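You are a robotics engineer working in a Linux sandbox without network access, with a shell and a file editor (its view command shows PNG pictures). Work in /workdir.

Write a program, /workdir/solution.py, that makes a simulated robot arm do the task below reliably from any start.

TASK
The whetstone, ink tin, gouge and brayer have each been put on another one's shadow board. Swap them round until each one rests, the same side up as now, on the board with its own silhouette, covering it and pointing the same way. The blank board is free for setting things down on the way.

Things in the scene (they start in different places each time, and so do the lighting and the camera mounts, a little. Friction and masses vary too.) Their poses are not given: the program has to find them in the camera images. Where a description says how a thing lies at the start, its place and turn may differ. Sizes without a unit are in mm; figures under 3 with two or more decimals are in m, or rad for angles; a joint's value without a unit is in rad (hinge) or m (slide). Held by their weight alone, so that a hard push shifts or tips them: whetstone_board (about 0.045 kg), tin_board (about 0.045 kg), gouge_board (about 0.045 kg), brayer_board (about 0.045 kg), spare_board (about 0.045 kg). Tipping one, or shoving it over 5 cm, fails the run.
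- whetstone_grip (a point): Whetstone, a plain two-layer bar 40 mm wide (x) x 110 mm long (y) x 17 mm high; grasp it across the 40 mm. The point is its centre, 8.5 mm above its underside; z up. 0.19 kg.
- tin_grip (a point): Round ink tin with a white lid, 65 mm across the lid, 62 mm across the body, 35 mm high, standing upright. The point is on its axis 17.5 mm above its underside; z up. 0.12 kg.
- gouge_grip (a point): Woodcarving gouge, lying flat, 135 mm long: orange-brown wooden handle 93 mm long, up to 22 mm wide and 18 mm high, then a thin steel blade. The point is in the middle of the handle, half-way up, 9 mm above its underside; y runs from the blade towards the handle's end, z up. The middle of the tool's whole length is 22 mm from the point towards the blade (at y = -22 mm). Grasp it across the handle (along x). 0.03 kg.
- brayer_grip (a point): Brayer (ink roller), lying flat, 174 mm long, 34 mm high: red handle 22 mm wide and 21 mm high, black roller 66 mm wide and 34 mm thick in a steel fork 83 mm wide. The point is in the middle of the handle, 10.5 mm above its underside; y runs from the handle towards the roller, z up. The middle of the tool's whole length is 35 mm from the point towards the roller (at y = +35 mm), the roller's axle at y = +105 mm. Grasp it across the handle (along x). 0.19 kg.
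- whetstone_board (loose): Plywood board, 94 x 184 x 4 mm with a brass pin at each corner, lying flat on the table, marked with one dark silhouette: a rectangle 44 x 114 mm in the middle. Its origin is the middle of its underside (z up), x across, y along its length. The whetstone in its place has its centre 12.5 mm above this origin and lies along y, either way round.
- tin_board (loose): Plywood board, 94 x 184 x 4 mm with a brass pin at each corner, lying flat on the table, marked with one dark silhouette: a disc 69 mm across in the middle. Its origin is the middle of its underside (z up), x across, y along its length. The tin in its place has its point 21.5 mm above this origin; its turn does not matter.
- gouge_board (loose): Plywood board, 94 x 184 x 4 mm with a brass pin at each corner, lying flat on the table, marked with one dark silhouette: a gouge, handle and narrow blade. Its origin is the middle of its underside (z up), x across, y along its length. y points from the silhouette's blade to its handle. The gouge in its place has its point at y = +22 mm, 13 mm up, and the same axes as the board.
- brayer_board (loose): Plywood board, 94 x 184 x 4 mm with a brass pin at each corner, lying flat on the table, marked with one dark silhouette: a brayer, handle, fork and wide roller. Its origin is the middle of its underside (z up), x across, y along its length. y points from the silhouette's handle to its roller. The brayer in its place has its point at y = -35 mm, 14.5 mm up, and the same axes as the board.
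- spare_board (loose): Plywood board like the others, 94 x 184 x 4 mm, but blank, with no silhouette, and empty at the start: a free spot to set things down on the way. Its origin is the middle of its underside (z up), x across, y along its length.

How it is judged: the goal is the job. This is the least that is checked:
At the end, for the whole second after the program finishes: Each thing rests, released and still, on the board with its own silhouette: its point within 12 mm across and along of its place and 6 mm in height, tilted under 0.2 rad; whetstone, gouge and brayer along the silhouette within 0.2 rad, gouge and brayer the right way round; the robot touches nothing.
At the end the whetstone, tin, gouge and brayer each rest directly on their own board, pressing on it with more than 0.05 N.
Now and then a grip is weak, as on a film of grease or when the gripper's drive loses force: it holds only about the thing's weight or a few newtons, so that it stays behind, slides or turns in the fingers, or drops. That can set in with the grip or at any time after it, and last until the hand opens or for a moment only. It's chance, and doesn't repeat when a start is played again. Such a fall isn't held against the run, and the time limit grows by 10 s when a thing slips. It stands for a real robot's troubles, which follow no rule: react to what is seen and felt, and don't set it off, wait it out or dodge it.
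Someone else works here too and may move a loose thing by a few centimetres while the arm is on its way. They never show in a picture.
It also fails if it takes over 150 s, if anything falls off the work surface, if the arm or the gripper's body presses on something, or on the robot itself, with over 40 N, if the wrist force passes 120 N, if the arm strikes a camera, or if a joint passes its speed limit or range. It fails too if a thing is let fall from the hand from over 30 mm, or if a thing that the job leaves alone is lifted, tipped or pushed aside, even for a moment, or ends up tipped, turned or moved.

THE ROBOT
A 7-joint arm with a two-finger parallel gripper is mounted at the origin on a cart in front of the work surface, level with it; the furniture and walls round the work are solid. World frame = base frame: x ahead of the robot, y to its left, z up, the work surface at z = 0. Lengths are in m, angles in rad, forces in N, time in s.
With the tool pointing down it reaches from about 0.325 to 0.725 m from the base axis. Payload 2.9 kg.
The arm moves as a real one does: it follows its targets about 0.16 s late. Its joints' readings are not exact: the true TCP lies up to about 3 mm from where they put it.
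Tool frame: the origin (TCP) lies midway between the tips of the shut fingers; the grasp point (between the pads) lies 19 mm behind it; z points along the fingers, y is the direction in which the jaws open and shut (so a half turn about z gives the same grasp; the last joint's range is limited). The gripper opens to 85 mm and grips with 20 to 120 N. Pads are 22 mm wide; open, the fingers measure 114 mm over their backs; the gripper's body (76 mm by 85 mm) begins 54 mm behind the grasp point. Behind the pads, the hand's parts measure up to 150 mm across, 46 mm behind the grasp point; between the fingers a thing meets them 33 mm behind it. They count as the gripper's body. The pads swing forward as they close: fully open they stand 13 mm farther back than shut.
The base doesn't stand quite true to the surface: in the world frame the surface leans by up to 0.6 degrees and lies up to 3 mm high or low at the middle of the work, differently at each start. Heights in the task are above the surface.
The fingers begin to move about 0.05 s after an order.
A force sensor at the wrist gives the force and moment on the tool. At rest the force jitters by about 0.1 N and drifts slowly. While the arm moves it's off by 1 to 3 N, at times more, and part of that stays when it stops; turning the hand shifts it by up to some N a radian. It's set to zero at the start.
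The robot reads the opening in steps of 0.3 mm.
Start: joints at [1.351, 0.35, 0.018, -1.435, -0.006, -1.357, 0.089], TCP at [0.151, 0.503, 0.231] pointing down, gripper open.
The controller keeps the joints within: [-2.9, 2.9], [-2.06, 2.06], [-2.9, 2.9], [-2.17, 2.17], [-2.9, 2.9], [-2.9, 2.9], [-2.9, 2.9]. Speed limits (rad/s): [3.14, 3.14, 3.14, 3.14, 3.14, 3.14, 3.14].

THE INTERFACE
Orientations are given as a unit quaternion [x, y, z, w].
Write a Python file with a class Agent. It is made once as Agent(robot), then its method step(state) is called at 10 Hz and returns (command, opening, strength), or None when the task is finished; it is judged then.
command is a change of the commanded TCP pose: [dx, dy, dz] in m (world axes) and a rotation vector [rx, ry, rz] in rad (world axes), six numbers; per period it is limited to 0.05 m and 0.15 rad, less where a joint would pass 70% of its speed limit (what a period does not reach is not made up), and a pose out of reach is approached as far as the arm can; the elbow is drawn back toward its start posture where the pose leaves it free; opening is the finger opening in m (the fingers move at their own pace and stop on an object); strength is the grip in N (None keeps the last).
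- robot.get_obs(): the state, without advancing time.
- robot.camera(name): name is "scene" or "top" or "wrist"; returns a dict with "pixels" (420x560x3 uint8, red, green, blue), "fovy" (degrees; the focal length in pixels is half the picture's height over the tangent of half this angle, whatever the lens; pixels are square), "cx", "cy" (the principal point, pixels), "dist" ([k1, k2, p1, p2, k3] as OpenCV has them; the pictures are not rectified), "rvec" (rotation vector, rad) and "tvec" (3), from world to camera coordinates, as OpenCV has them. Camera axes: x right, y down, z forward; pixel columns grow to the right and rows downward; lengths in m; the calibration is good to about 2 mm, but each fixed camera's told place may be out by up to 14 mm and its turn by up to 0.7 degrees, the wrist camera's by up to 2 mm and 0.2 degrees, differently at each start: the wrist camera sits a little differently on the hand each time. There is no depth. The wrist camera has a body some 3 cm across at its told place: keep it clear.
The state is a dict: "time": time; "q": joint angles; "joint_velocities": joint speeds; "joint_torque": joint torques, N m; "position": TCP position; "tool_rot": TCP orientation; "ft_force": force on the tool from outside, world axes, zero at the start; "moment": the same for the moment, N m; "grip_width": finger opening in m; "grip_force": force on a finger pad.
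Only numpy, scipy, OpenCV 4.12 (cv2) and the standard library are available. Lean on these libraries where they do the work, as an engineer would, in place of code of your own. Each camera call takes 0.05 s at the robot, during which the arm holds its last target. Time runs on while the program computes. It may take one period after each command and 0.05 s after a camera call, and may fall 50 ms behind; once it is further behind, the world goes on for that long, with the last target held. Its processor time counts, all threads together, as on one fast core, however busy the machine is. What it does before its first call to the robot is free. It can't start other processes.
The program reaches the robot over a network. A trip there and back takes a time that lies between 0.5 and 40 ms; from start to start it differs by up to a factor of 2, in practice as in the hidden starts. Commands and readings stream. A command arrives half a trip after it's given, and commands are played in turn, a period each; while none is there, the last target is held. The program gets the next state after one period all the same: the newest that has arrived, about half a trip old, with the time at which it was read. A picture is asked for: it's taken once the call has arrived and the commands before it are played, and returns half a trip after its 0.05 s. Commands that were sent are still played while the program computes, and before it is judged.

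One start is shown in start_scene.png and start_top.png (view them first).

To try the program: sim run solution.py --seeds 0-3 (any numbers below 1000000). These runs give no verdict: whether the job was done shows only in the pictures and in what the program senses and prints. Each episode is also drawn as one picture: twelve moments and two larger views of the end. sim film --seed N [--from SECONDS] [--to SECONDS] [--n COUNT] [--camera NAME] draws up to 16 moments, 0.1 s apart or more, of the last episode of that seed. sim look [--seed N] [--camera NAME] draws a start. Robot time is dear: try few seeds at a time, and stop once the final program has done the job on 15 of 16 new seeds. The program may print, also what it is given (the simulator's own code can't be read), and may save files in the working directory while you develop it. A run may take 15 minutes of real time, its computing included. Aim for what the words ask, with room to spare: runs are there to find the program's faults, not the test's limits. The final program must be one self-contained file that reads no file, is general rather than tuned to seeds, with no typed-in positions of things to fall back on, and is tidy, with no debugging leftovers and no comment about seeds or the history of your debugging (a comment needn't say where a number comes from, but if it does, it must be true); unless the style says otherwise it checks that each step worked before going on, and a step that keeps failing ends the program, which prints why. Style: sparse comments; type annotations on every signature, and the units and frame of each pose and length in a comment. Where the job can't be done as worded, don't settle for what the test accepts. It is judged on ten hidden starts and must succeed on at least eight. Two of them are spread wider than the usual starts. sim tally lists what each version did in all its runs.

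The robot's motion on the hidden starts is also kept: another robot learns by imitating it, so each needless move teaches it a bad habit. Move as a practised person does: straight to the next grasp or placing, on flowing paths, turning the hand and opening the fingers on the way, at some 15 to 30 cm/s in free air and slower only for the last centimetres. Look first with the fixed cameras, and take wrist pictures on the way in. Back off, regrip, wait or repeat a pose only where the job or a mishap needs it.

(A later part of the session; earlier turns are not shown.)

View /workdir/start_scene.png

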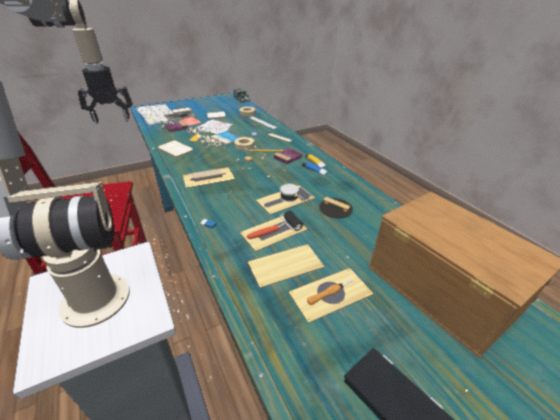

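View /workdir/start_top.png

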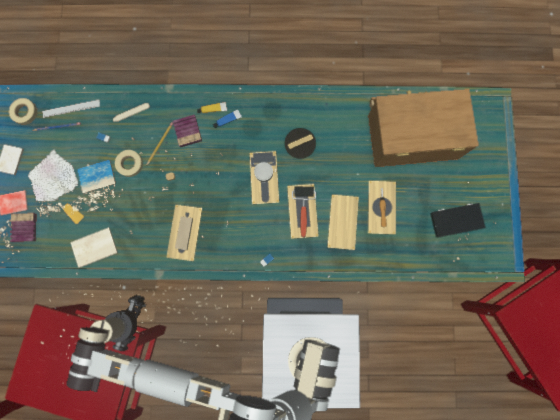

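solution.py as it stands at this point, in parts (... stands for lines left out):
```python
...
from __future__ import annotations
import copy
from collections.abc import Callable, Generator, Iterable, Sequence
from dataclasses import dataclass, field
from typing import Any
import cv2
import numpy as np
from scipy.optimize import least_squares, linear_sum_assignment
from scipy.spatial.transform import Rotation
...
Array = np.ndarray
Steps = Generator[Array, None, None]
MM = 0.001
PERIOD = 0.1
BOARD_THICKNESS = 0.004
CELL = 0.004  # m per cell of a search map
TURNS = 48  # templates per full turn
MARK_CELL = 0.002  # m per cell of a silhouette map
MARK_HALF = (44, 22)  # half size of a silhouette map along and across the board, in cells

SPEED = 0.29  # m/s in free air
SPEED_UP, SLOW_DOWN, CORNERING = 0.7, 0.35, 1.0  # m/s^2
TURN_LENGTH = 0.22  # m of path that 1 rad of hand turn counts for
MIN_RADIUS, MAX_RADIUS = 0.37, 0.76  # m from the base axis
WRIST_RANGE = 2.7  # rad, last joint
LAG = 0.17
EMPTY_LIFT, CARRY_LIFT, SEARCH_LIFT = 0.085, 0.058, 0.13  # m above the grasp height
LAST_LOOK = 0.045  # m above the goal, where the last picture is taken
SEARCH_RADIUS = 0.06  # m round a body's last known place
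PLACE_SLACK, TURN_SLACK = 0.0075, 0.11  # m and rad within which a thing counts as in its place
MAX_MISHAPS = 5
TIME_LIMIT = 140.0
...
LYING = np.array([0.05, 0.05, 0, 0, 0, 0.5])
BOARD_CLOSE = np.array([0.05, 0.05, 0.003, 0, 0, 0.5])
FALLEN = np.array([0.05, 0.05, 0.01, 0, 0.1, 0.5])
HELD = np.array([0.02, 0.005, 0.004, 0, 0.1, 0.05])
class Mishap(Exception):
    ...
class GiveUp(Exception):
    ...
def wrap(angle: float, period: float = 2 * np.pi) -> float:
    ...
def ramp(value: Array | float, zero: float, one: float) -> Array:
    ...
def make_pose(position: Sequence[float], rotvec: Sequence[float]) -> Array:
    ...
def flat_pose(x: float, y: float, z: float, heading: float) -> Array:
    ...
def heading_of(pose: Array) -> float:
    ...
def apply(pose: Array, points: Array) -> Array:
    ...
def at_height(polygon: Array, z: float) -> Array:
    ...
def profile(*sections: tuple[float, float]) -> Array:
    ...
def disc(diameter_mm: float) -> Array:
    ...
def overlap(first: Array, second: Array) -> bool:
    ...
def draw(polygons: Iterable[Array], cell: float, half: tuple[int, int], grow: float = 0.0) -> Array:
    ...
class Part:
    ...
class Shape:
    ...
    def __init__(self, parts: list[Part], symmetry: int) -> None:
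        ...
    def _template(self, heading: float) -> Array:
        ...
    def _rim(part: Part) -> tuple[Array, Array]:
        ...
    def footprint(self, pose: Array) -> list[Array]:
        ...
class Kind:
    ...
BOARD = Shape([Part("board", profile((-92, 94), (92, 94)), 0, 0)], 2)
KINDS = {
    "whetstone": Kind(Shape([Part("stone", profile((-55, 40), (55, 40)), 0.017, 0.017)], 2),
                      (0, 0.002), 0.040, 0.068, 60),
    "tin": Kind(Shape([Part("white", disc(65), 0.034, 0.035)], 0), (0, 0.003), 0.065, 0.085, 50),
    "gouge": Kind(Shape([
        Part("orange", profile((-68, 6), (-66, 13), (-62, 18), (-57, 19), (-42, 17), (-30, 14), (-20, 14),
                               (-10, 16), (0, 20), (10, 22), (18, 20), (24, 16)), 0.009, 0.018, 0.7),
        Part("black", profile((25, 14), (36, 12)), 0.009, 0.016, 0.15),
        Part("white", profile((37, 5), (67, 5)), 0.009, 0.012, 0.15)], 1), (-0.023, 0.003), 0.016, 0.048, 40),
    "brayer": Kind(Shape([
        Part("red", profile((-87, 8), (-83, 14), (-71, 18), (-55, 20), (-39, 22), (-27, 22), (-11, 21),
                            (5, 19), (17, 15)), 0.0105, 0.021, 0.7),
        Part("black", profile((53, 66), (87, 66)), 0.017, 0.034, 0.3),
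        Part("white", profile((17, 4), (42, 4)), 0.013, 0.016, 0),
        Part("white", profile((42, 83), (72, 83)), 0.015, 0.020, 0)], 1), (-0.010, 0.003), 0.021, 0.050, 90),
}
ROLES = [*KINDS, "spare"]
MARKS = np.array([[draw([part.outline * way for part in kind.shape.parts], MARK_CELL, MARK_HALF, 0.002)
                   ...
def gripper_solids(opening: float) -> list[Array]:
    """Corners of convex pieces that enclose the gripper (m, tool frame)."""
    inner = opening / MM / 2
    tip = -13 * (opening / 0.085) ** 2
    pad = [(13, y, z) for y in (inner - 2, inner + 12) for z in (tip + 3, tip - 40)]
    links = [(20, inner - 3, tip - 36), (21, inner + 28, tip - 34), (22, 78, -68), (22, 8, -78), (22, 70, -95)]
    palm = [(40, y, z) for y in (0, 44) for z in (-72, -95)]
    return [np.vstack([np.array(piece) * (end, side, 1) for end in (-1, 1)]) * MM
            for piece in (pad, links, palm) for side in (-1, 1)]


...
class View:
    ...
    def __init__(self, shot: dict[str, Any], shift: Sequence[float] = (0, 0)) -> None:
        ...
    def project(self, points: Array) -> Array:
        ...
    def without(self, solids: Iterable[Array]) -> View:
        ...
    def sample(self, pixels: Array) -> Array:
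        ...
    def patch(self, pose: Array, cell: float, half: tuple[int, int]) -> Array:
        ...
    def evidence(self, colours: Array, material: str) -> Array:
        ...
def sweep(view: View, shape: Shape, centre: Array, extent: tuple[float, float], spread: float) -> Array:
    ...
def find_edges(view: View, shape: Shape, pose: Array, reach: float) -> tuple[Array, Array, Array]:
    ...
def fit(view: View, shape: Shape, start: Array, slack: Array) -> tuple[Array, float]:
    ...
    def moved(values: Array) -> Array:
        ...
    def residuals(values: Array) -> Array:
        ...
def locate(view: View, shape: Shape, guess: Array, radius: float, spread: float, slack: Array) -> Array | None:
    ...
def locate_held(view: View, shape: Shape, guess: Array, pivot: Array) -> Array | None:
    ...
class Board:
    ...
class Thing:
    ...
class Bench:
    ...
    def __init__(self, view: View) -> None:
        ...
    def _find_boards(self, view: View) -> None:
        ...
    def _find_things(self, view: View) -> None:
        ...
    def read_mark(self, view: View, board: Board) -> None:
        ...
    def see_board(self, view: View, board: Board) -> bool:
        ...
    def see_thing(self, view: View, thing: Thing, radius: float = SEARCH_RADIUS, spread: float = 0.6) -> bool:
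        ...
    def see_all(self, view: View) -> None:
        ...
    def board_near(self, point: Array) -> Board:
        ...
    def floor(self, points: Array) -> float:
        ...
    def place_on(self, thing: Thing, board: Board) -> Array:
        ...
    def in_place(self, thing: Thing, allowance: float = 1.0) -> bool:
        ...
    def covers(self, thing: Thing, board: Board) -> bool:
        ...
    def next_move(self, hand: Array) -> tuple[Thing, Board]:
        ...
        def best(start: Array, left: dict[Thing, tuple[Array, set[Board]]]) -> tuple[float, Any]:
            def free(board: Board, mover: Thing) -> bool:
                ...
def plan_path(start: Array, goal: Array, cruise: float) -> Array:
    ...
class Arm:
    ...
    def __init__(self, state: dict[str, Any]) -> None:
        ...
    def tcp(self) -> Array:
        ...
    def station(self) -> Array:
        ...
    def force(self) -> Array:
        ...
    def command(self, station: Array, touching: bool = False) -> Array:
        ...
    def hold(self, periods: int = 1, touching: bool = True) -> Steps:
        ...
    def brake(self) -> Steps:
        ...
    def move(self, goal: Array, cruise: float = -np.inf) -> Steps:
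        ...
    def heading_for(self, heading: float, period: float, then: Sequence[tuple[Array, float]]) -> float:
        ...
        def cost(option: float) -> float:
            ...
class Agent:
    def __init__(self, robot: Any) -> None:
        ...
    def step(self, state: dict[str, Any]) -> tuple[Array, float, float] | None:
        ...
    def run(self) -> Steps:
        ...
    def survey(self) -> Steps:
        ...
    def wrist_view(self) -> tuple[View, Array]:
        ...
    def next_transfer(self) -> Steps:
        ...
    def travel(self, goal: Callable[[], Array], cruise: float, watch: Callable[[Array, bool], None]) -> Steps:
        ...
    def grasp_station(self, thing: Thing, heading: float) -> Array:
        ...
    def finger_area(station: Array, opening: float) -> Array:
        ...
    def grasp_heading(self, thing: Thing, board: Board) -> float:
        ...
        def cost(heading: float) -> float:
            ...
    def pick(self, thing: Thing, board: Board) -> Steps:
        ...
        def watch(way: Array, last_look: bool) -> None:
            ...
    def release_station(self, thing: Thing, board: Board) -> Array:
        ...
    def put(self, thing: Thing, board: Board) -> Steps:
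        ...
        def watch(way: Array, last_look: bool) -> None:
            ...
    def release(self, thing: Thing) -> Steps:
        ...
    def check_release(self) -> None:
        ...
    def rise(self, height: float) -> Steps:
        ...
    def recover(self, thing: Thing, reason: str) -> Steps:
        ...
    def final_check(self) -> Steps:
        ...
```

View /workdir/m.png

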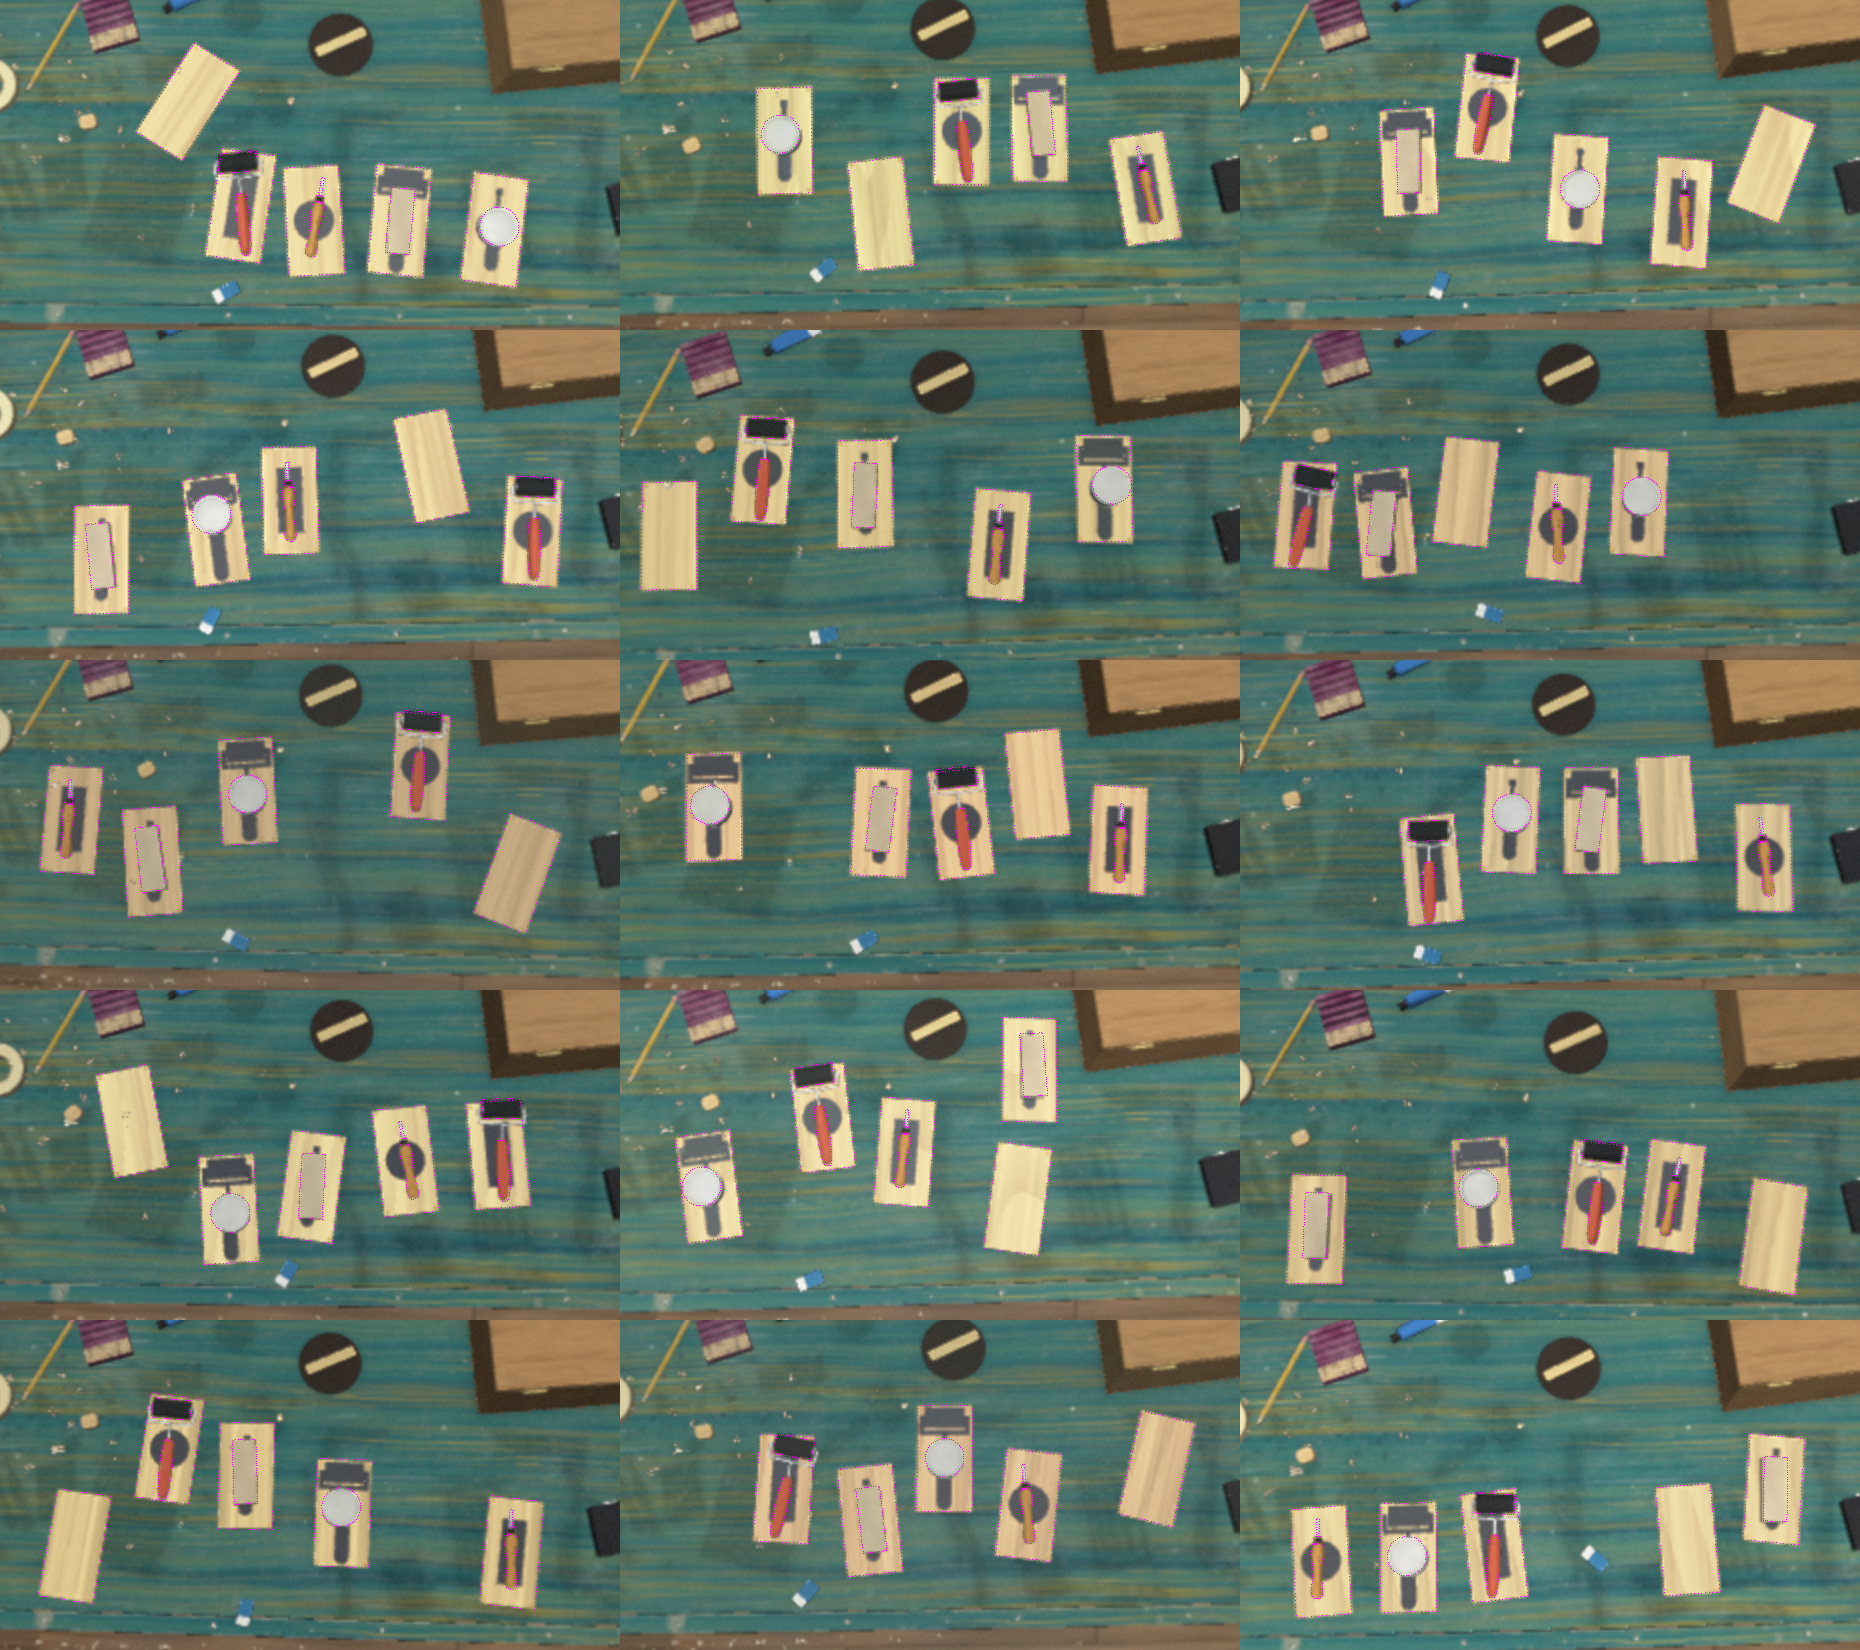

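```bash
cd /workdir; cat > dev/t_wr.py <<'E'
import sys;sys.path.insert(0,'.')
import time
import solution as S, numpy as np, cv2, pickle
from scipy.spatial.transform import Rotation as R
np.set_printoptions(precision=1,suppress=True,linewidth=200)
log,pics=pickle.load(open('data/p1.pkl','rb'))
b=S.Bench(S.View(pics[0][2]))
out=[]
for tag,n,c,t0,o in pics:
    if n!='wrist' or not(tag[-2:] in('10','05') or tag in('shut','40')): continue
    tool=S.make_pose(o['position'],R.from_quat(o['tool_rot']).as_rotvec())
    t=time.process_time()
    v=S.View(c).without(S.apply(tool,s) for s in S.gripper_solids(o['grip_width']));t1=time.process_time()
    th=min(b.things,key=lambda x:np.linalg.norm(x.pose[:2,3]-tool[:2,3])); bd=b.board_near(th.pose[:3,3])
    r=b.see_board(v,bd);t2=time.process_time(); r2=b.see_thing(v,th);t3=time.process_time(); b.read_mark(v,bd);t4=time.process_time()
    h=S.locate_held(v,th.kind.shape,th.pose,np.zeros(3));t5=time.process_time()
    print(tag,r,r2,np.diff([t,t1,t2,t3,t4,t5])*1e3,bd.pose[:3,3]*1e3,th.pose[:3,3]*1e3,round(S.heading_of(th.pose),3),None if h is None else ((np.linalg.inv(th.pose)@h)[:3,3]*1e3,round((np.linalg.inv(th.pose)@h)[0,2],3)))
    im=c['pixels'][...,::-1].copy(); im[v.image[...,3]==0]//=2; im[v.image[...,3]==0]+=np.uint8([80,0,0])
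    for sh,p in [(S.BOARD,bd.pose),(th.kind.shape,th.pose)]:
        for u in v.project(S.apply(p,sh.points)): cv2.circle(im,(int(u[0]+.5),int(u[1]+.5)),1,(255,0,255),-1)
    out.append(im)
cv2.imwrite('m.png',np.vstack([np.hstack(out[i:i+3]) for i in (1,4,7)]))
r=np.load('data/boards.npy'); print(r.min(0)*1000,r.max(0)*1000,np.hypot(r[:,0],r[:,1]).min(),np.hypot(r[:,0],r[:,1]).max()); print((r[(r[:,1]<-.12)&(r[:,0]>.52)]*1000).round())
E
python3 dev/t_wr.py
```

View /workdir/m.png

```text
brayer10 True True [ 2.7 38.3 52.9  3.6 31.8] [458.4 208.4   4.9] [460.1 206.1   4.9] 0.088 (array([ 0. , -0. ,  0.5]), np.float64(0.0))
brayer05 True True [ 3.4 38.9 55.8  3.  43.7] [458.7 207.8   4.8] [460.4 205.5   4.8] 0.087 (array([ 0.4,  0.1, -0.9]), np.float64(-0.028))
gouge10 True True [ 3.6 52.3 50.   2.8 32.3] [433.5  85.4   5. ] [438.7  80.7   5. ] -0.174 (array([-1.5,  0.3, -4.8]), np.float64(0.021))
gouge05 True True [ 3.9 44.7 50.4  3.5 32.5] [433.6  84.9   4.7] [438.6  80.1   4.7] -0.179 (array([ 0.4,  0.1, -2.1]), np.float64(-0.068))
stone10 True True [ 4.4 44.1 41.9  3.4 26.9] [435.6 -59.8   3.7] [433.4 -60.3   3.7] -0.096 (array([ 0.8, -0.1,  4.3]), np.float64(-0.005))
stone05 True True [ 3.1 42.4 42.8  3.3 28.7] [435.6 -60.3   3.7] [433.4 -60.6   3.7] -0.101 (array([ 0.1, -0.3,  4. ]), np.float64(0.023))
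tin10 True True [ 3.4 35.1 23.5  3.1 26.6] [ 421.9 -220.7    2.8] [ 422.  -219.3    2.8] 0.0 (array([-0.9, -0. ,  0.1]), np.float64(0.033))
tin05 True True [ 3.3 37.7 23.9  3.3 28.8] [ 421.7 -221.2    2.7] [ 421.7 -219.8    2.7] 0.0 (array([-0.1, -0.1,  0.8]), np.float64(0.008))
shut True True [ 3.5 35.8 21.2  3.3 86.6] [ 421.7 -221.1    2.8] [ 421.7 -219.7    2.8] 0.0 (array([ 1.2,  0. , -1.1]), np.float64(-0.036))
40 True True [ 3.1 40.8 25.5  3.2 87.1] [ 421.7 -221.1    2.7] [ 421.7 -219.8    2.7] 0.0 (array([ 6.4,  0.5, -8.9]), np.float64(-0.204))
[ 383.2 -305.7 -558.1    0. ] [ 685.   544.7  630.9 1000. ] 0.4158248616940274 0.7575681910085594
[[ 538. -287. -392. 1000.]
 [ 547. -206.   -6.    0.]
 [ 536. -230.   65.    0.]
 [ 564. -297. -249. 1000.]
 [ 528. -291.  -98.    0.]
 [ 526. -189.  -43.    0.]
 [ 552. -218.  -21.    0.]
 [ 538. -138.   23.    0.]
 [ 534. -265. -126. 1000.]
 [ 561. -177.  -18.    0.]
 [ 544. -243.   76.    0.]
 [ 524. -201.   51. 1000.]
 [ 531. -282. -130.    0.]
 [ 544. -192.   91.    0.]
 [ 544. -183.  110.    0.]]
```

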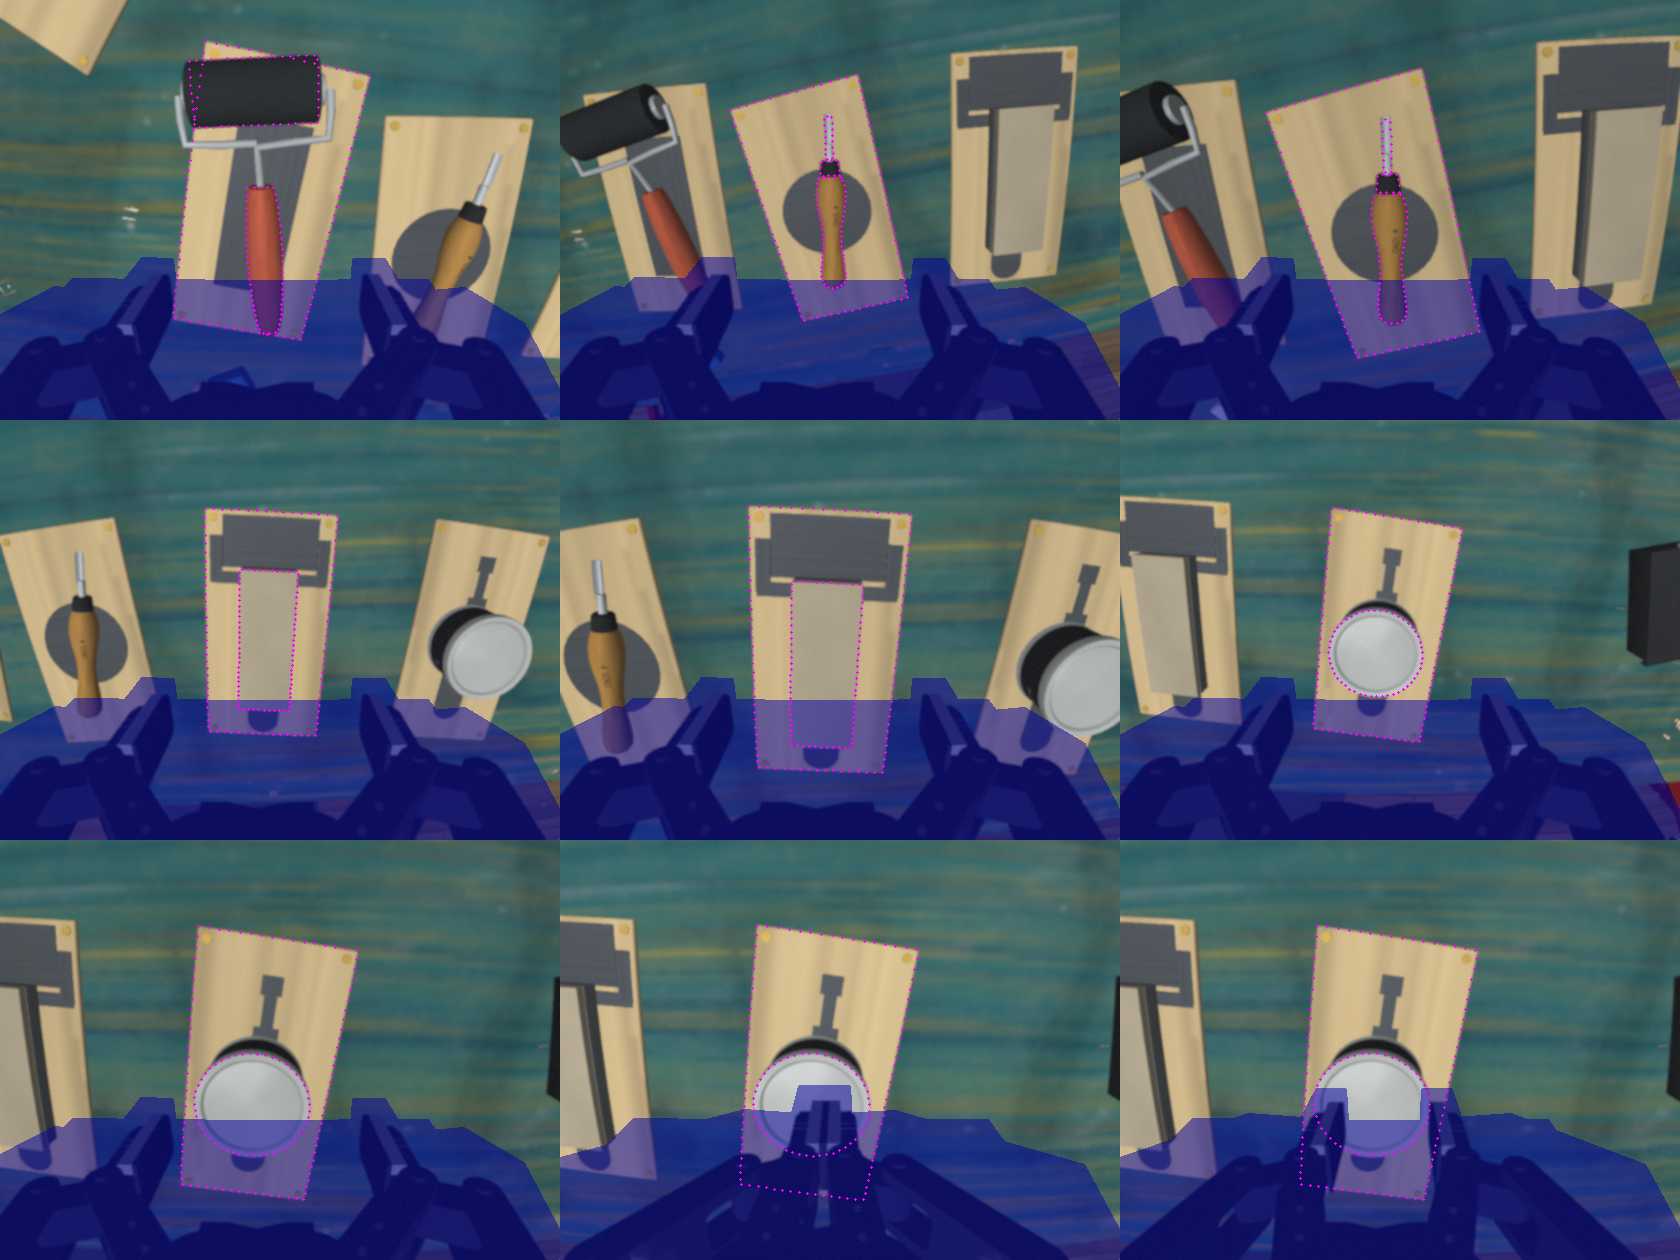

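```bash
cd /workdir; python3 - <<'E'
s=open('solution.py').read()
s=s.replace('''    pad = [(13, y, z) for y in (inner - 2, inner + 12) for z in (tip + 3, tip - 40)]
    links = [(20, inner - 3, tip - 36), (21, inner + 28, tip - 34), (22, 78, -68), (22, 8, -78), (22, 70, -95)]
    palm = [(40, y, z) for y in (0, 44) for z in (-72, -95)]''','''    pad = [(12, y, z) for y in (inner - 1, inner + 10) for z in (tip, tip - 40)]
    links = [(17, inner - 3, tip - 42), (15, inner + 22, tip - 40), (16, 75, -78), (20, 10, -85), (20, 70, -100)]
    palm = [(x, y, z) for y in (0, 40) for x, z in ((19, -76), (38, -98))]''').replace("0.37, 0.76","0.37, 0.82")
open('solution.py','w').write(s)
E
python3 -m cProfile -s tottime dev/t_wr.py | head -70; python3 -c "
import numpy as np
r=np.load('data/boards.npy'); d=np.hypot(r[:,0],r[:,1])
for i in np.argsort(-d)[:8]: print(i//5,r[i].round(3),d[i].round(3))"
```

View /workdir/m.png

```text
brayer10 True True [ 2.  31.7 38.   2.3 26.1] [458.3 208.4   5.8] [460.1 205.9   5.8] 0.086 (array([-0.1,  0. , -0.1]), np.float64(0.005))
brayer05 True True [ 2.6 33.  39.4  2.7 24.7] [458.5 207.9   5.7] [460.4 205.4   5.7] 0.085 (array([-0.1, -0. ,  0.4]), np.float64(0.009))
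gouge10 True True [ 2.1 35.9 37.   2.2 25.4] [433.5  85.4   5.3] [438.5  80.7   5.3] -0.177 (array([-1.3,  0.2, -3.7]), np.float64(0.051))
gouge05 True True [ 2.  44.8 59.   3.3 33.5] [433.6  84.9   5.1] [438.4  80.1   5.1] -0.177 (array([-1.4,  0.1, -3.1]), np.float64(0.05))
stone10 True True [ 2.9 41.5 51.   4.2 33.1] [435.6 -59.8   4.5] [433.4 -60.3   4.5] -0.097 (array([ 1.4, -0.1,  3.5]), np.float64(-0.028))
stone05 True True [ 3.6 48.  43.4  3.7 41.6] [435.5 -60.3   4.4] [433.4 -60.8   4.4] -0.096 (array([ 1.2, -0.1,  2.6]), np.float64(-0.019))
tin10 True True [ 3.5 49.2 32.2  3.4 36.1] [ 421.8 -220.7    3.3] [ 422.1 -219.3    3.3] 0.0 (array([-1.2,  0. , -0.4]), np.float64(0.038))
tin05 True True [ 2.9 47.  28.   4.  33.8] [ 421.6 -221.2    3.2] [ 421.5 -219.8    3.2] 0.0 (array([-0.2, -0. ,  0.8]), np.float64(0.017))
shut True True [ 3.  46.7 28.5  3.6 36.9] [ 421.7 -221.2    2.8] [ 421.7 -219.7    2.8] 0.0 (array([-0.8, -0.1,  1.1]), np.float64(0.028))
40 True True [ 4.4 42.8 26.1  3.6 37.7] [ 421.7 -221.2    3. ] [ 421.6 -219.9    3. ] 0.0 (array([-0.2, -0. ,  1. ]), np.float64(0.016))
[ 383.2 -305.7 -558.1    0. ] [ 685.   544.7  630.9 1000. ] 0.4158248616940274 0.7575681910085594
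[[ 538. -287. -392. 1000.]
 [ 547. -206.   -6.    0.]
 [ 536. -230.   65.    0.]
 [ 564. -297. -249. 1000.]
 [ 528. -291.  -98.    0.]
 [ 526. -189.  -43.    0.]
 [ 552. -218.  -21.    0.]
 [ 538. -138.   23.    0.]
 [ 534. -265. -126. 1000.]
 [ 561. -177.  -18.    0.]
 [ 544. -243.   76.    0.]
 [ 524. -201.   51. 1000.]
 [ 531. -282. -130.    0.]
 [ 544. -192.   91.    0.]
 [ 544. -183.  110.    0.]]
         882701 function calls (865846 primitive calls) in 4.653 seconds

   Ordered by: internal time

   ncalls  tottime  percall  cumtime  percall filename:lineno(function)
      586    0.701    0.001    0.701    0.001 {distanceTransform}
      273    0.518    0.002    0.518    0.002 {matchTemplate}
      586    0.290    0.000    1.091    0.002 solution.py:113(draw)
        1    0.159    0.159    0.159    0.159 {imwrite}
        1    0.135    0.135    4.654    4.654 t_wr.py:1(<module>)
     1914    0.133    0.000    0.133    0.000 {projectPoints}
    88/85    0.101    0.001    0.106    0.001 {built-in method _imp.create_dynamic}
      488    0.094    0.000    0.094    0.000 {built-in method marshal.loads}
     7160    0.089    0.000    0.089    0.000 {method 'reduce' of 'numpy.ufunc' objects}
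     1621    0.080    0.000    0.517    0.000 solution.py:347(residuals)
     4187    0.068    0.000    0.068    0.000 solution.py:88(apply)
      145    0.056    0.000    1.160    0.008 solution.py:154(_template)
     1914    0.050    0.000    0.254    0.000 solution.py:238(project)
      586    0.048    0.000    0.048    0.000 {resize}
     1629    0.045    0.000    0.059    0.000 _index_tricks_impl.py:344(__getitem__)
     2115    0.044    0.000    0.044    0.000 {Rodrigues}
     5080    0.043    0.000    0.043    0.000 {method 'astype' of 'numpy.ndarray' objects}
       41    0.043    0.001    0.043    0.001 {built-in method builtins.compile}
       78    0.037    0.000    0.137    0.002 solution.py:311(find_edges)
     1738    0.035    0.000    0.109    0.000 solution.py:342(moved)
    88/56    0.034    0.000    0.511    0.009 {built-in method _imp.exec_dynamic}
        1    0.033    0.033    0.033    0.033 {built-in method _pickle.load}
      968    0.032    0.000    0.032    0.000 {built-in method _io.open_code}
     2595    0.029    0.000    0.029    0.000 {built-in method posix.stat}
      650    0.029    0.000    0.029    0.000 {method 'copy' of 'numpy.ndarray' objects}
      971    0.027    0.000    0.027    0.000 {method 'read' of '_io.BufferedReader' objects}
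      241    0.027    0.000    0.027    0.000 {built-in method builtins.eval}
    62340    0.026    0.000    0.029    0.000 {built-in method builtins.isinstance}
     2541    0.025    0.000    0.066    0.000 _linalg.py:2623(norm)
      157    0.025    0.000    0.056    0.000 solution.py:268(evidence)
  693/109    0.022    0.000    0.056    0.001 _parser.py:511(_parse)
     2610    0.021    0.000    0.021    0.000 _methods.py:98(_clip)
     8832    0.021    0.000    0.021    0.000 {built-in method numpy.zeros}
  717/679    0.020    0.000    0.071    0.000 {built-in method builtins.__build_class__}
     2115    0.020    0.000    0.090    0.000 solution.py:73(make_pose)
       78    0.020    0.000    0.764    0.010 trf.py:415(trf_no_bounds)
      488    0.020    0.000    0.115    0.000 <frozen importlib._bootstrap_external>:779(_compile_bytecode)
      278    0.020    0.000    0.042    0.000 _decomp_svd.py:16(svd)
75264/73954    0.019    0.000    0.020    0.000 {built-in method builtins.len}
23 [ 0.526  0.545 -0.075  0.   ] 0.758
27 [ 0.555  0.507 -0.112  0.   ] 0.752
28 [0.51  0.543 0.285 1.   ] 0.745
6 [ 0.548  0.5   -0.056  0.   ] 0.742
42 [ 0.538  0.503 -0.117  0.   ] 0.736
7 [0.569 0.462 0.025 0.   ] 0.733
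22 [ 0.609  0.383 -0.145  0.   ] 0.719
41 [0.598 0.397 0.047 1.   ] 0.718
```

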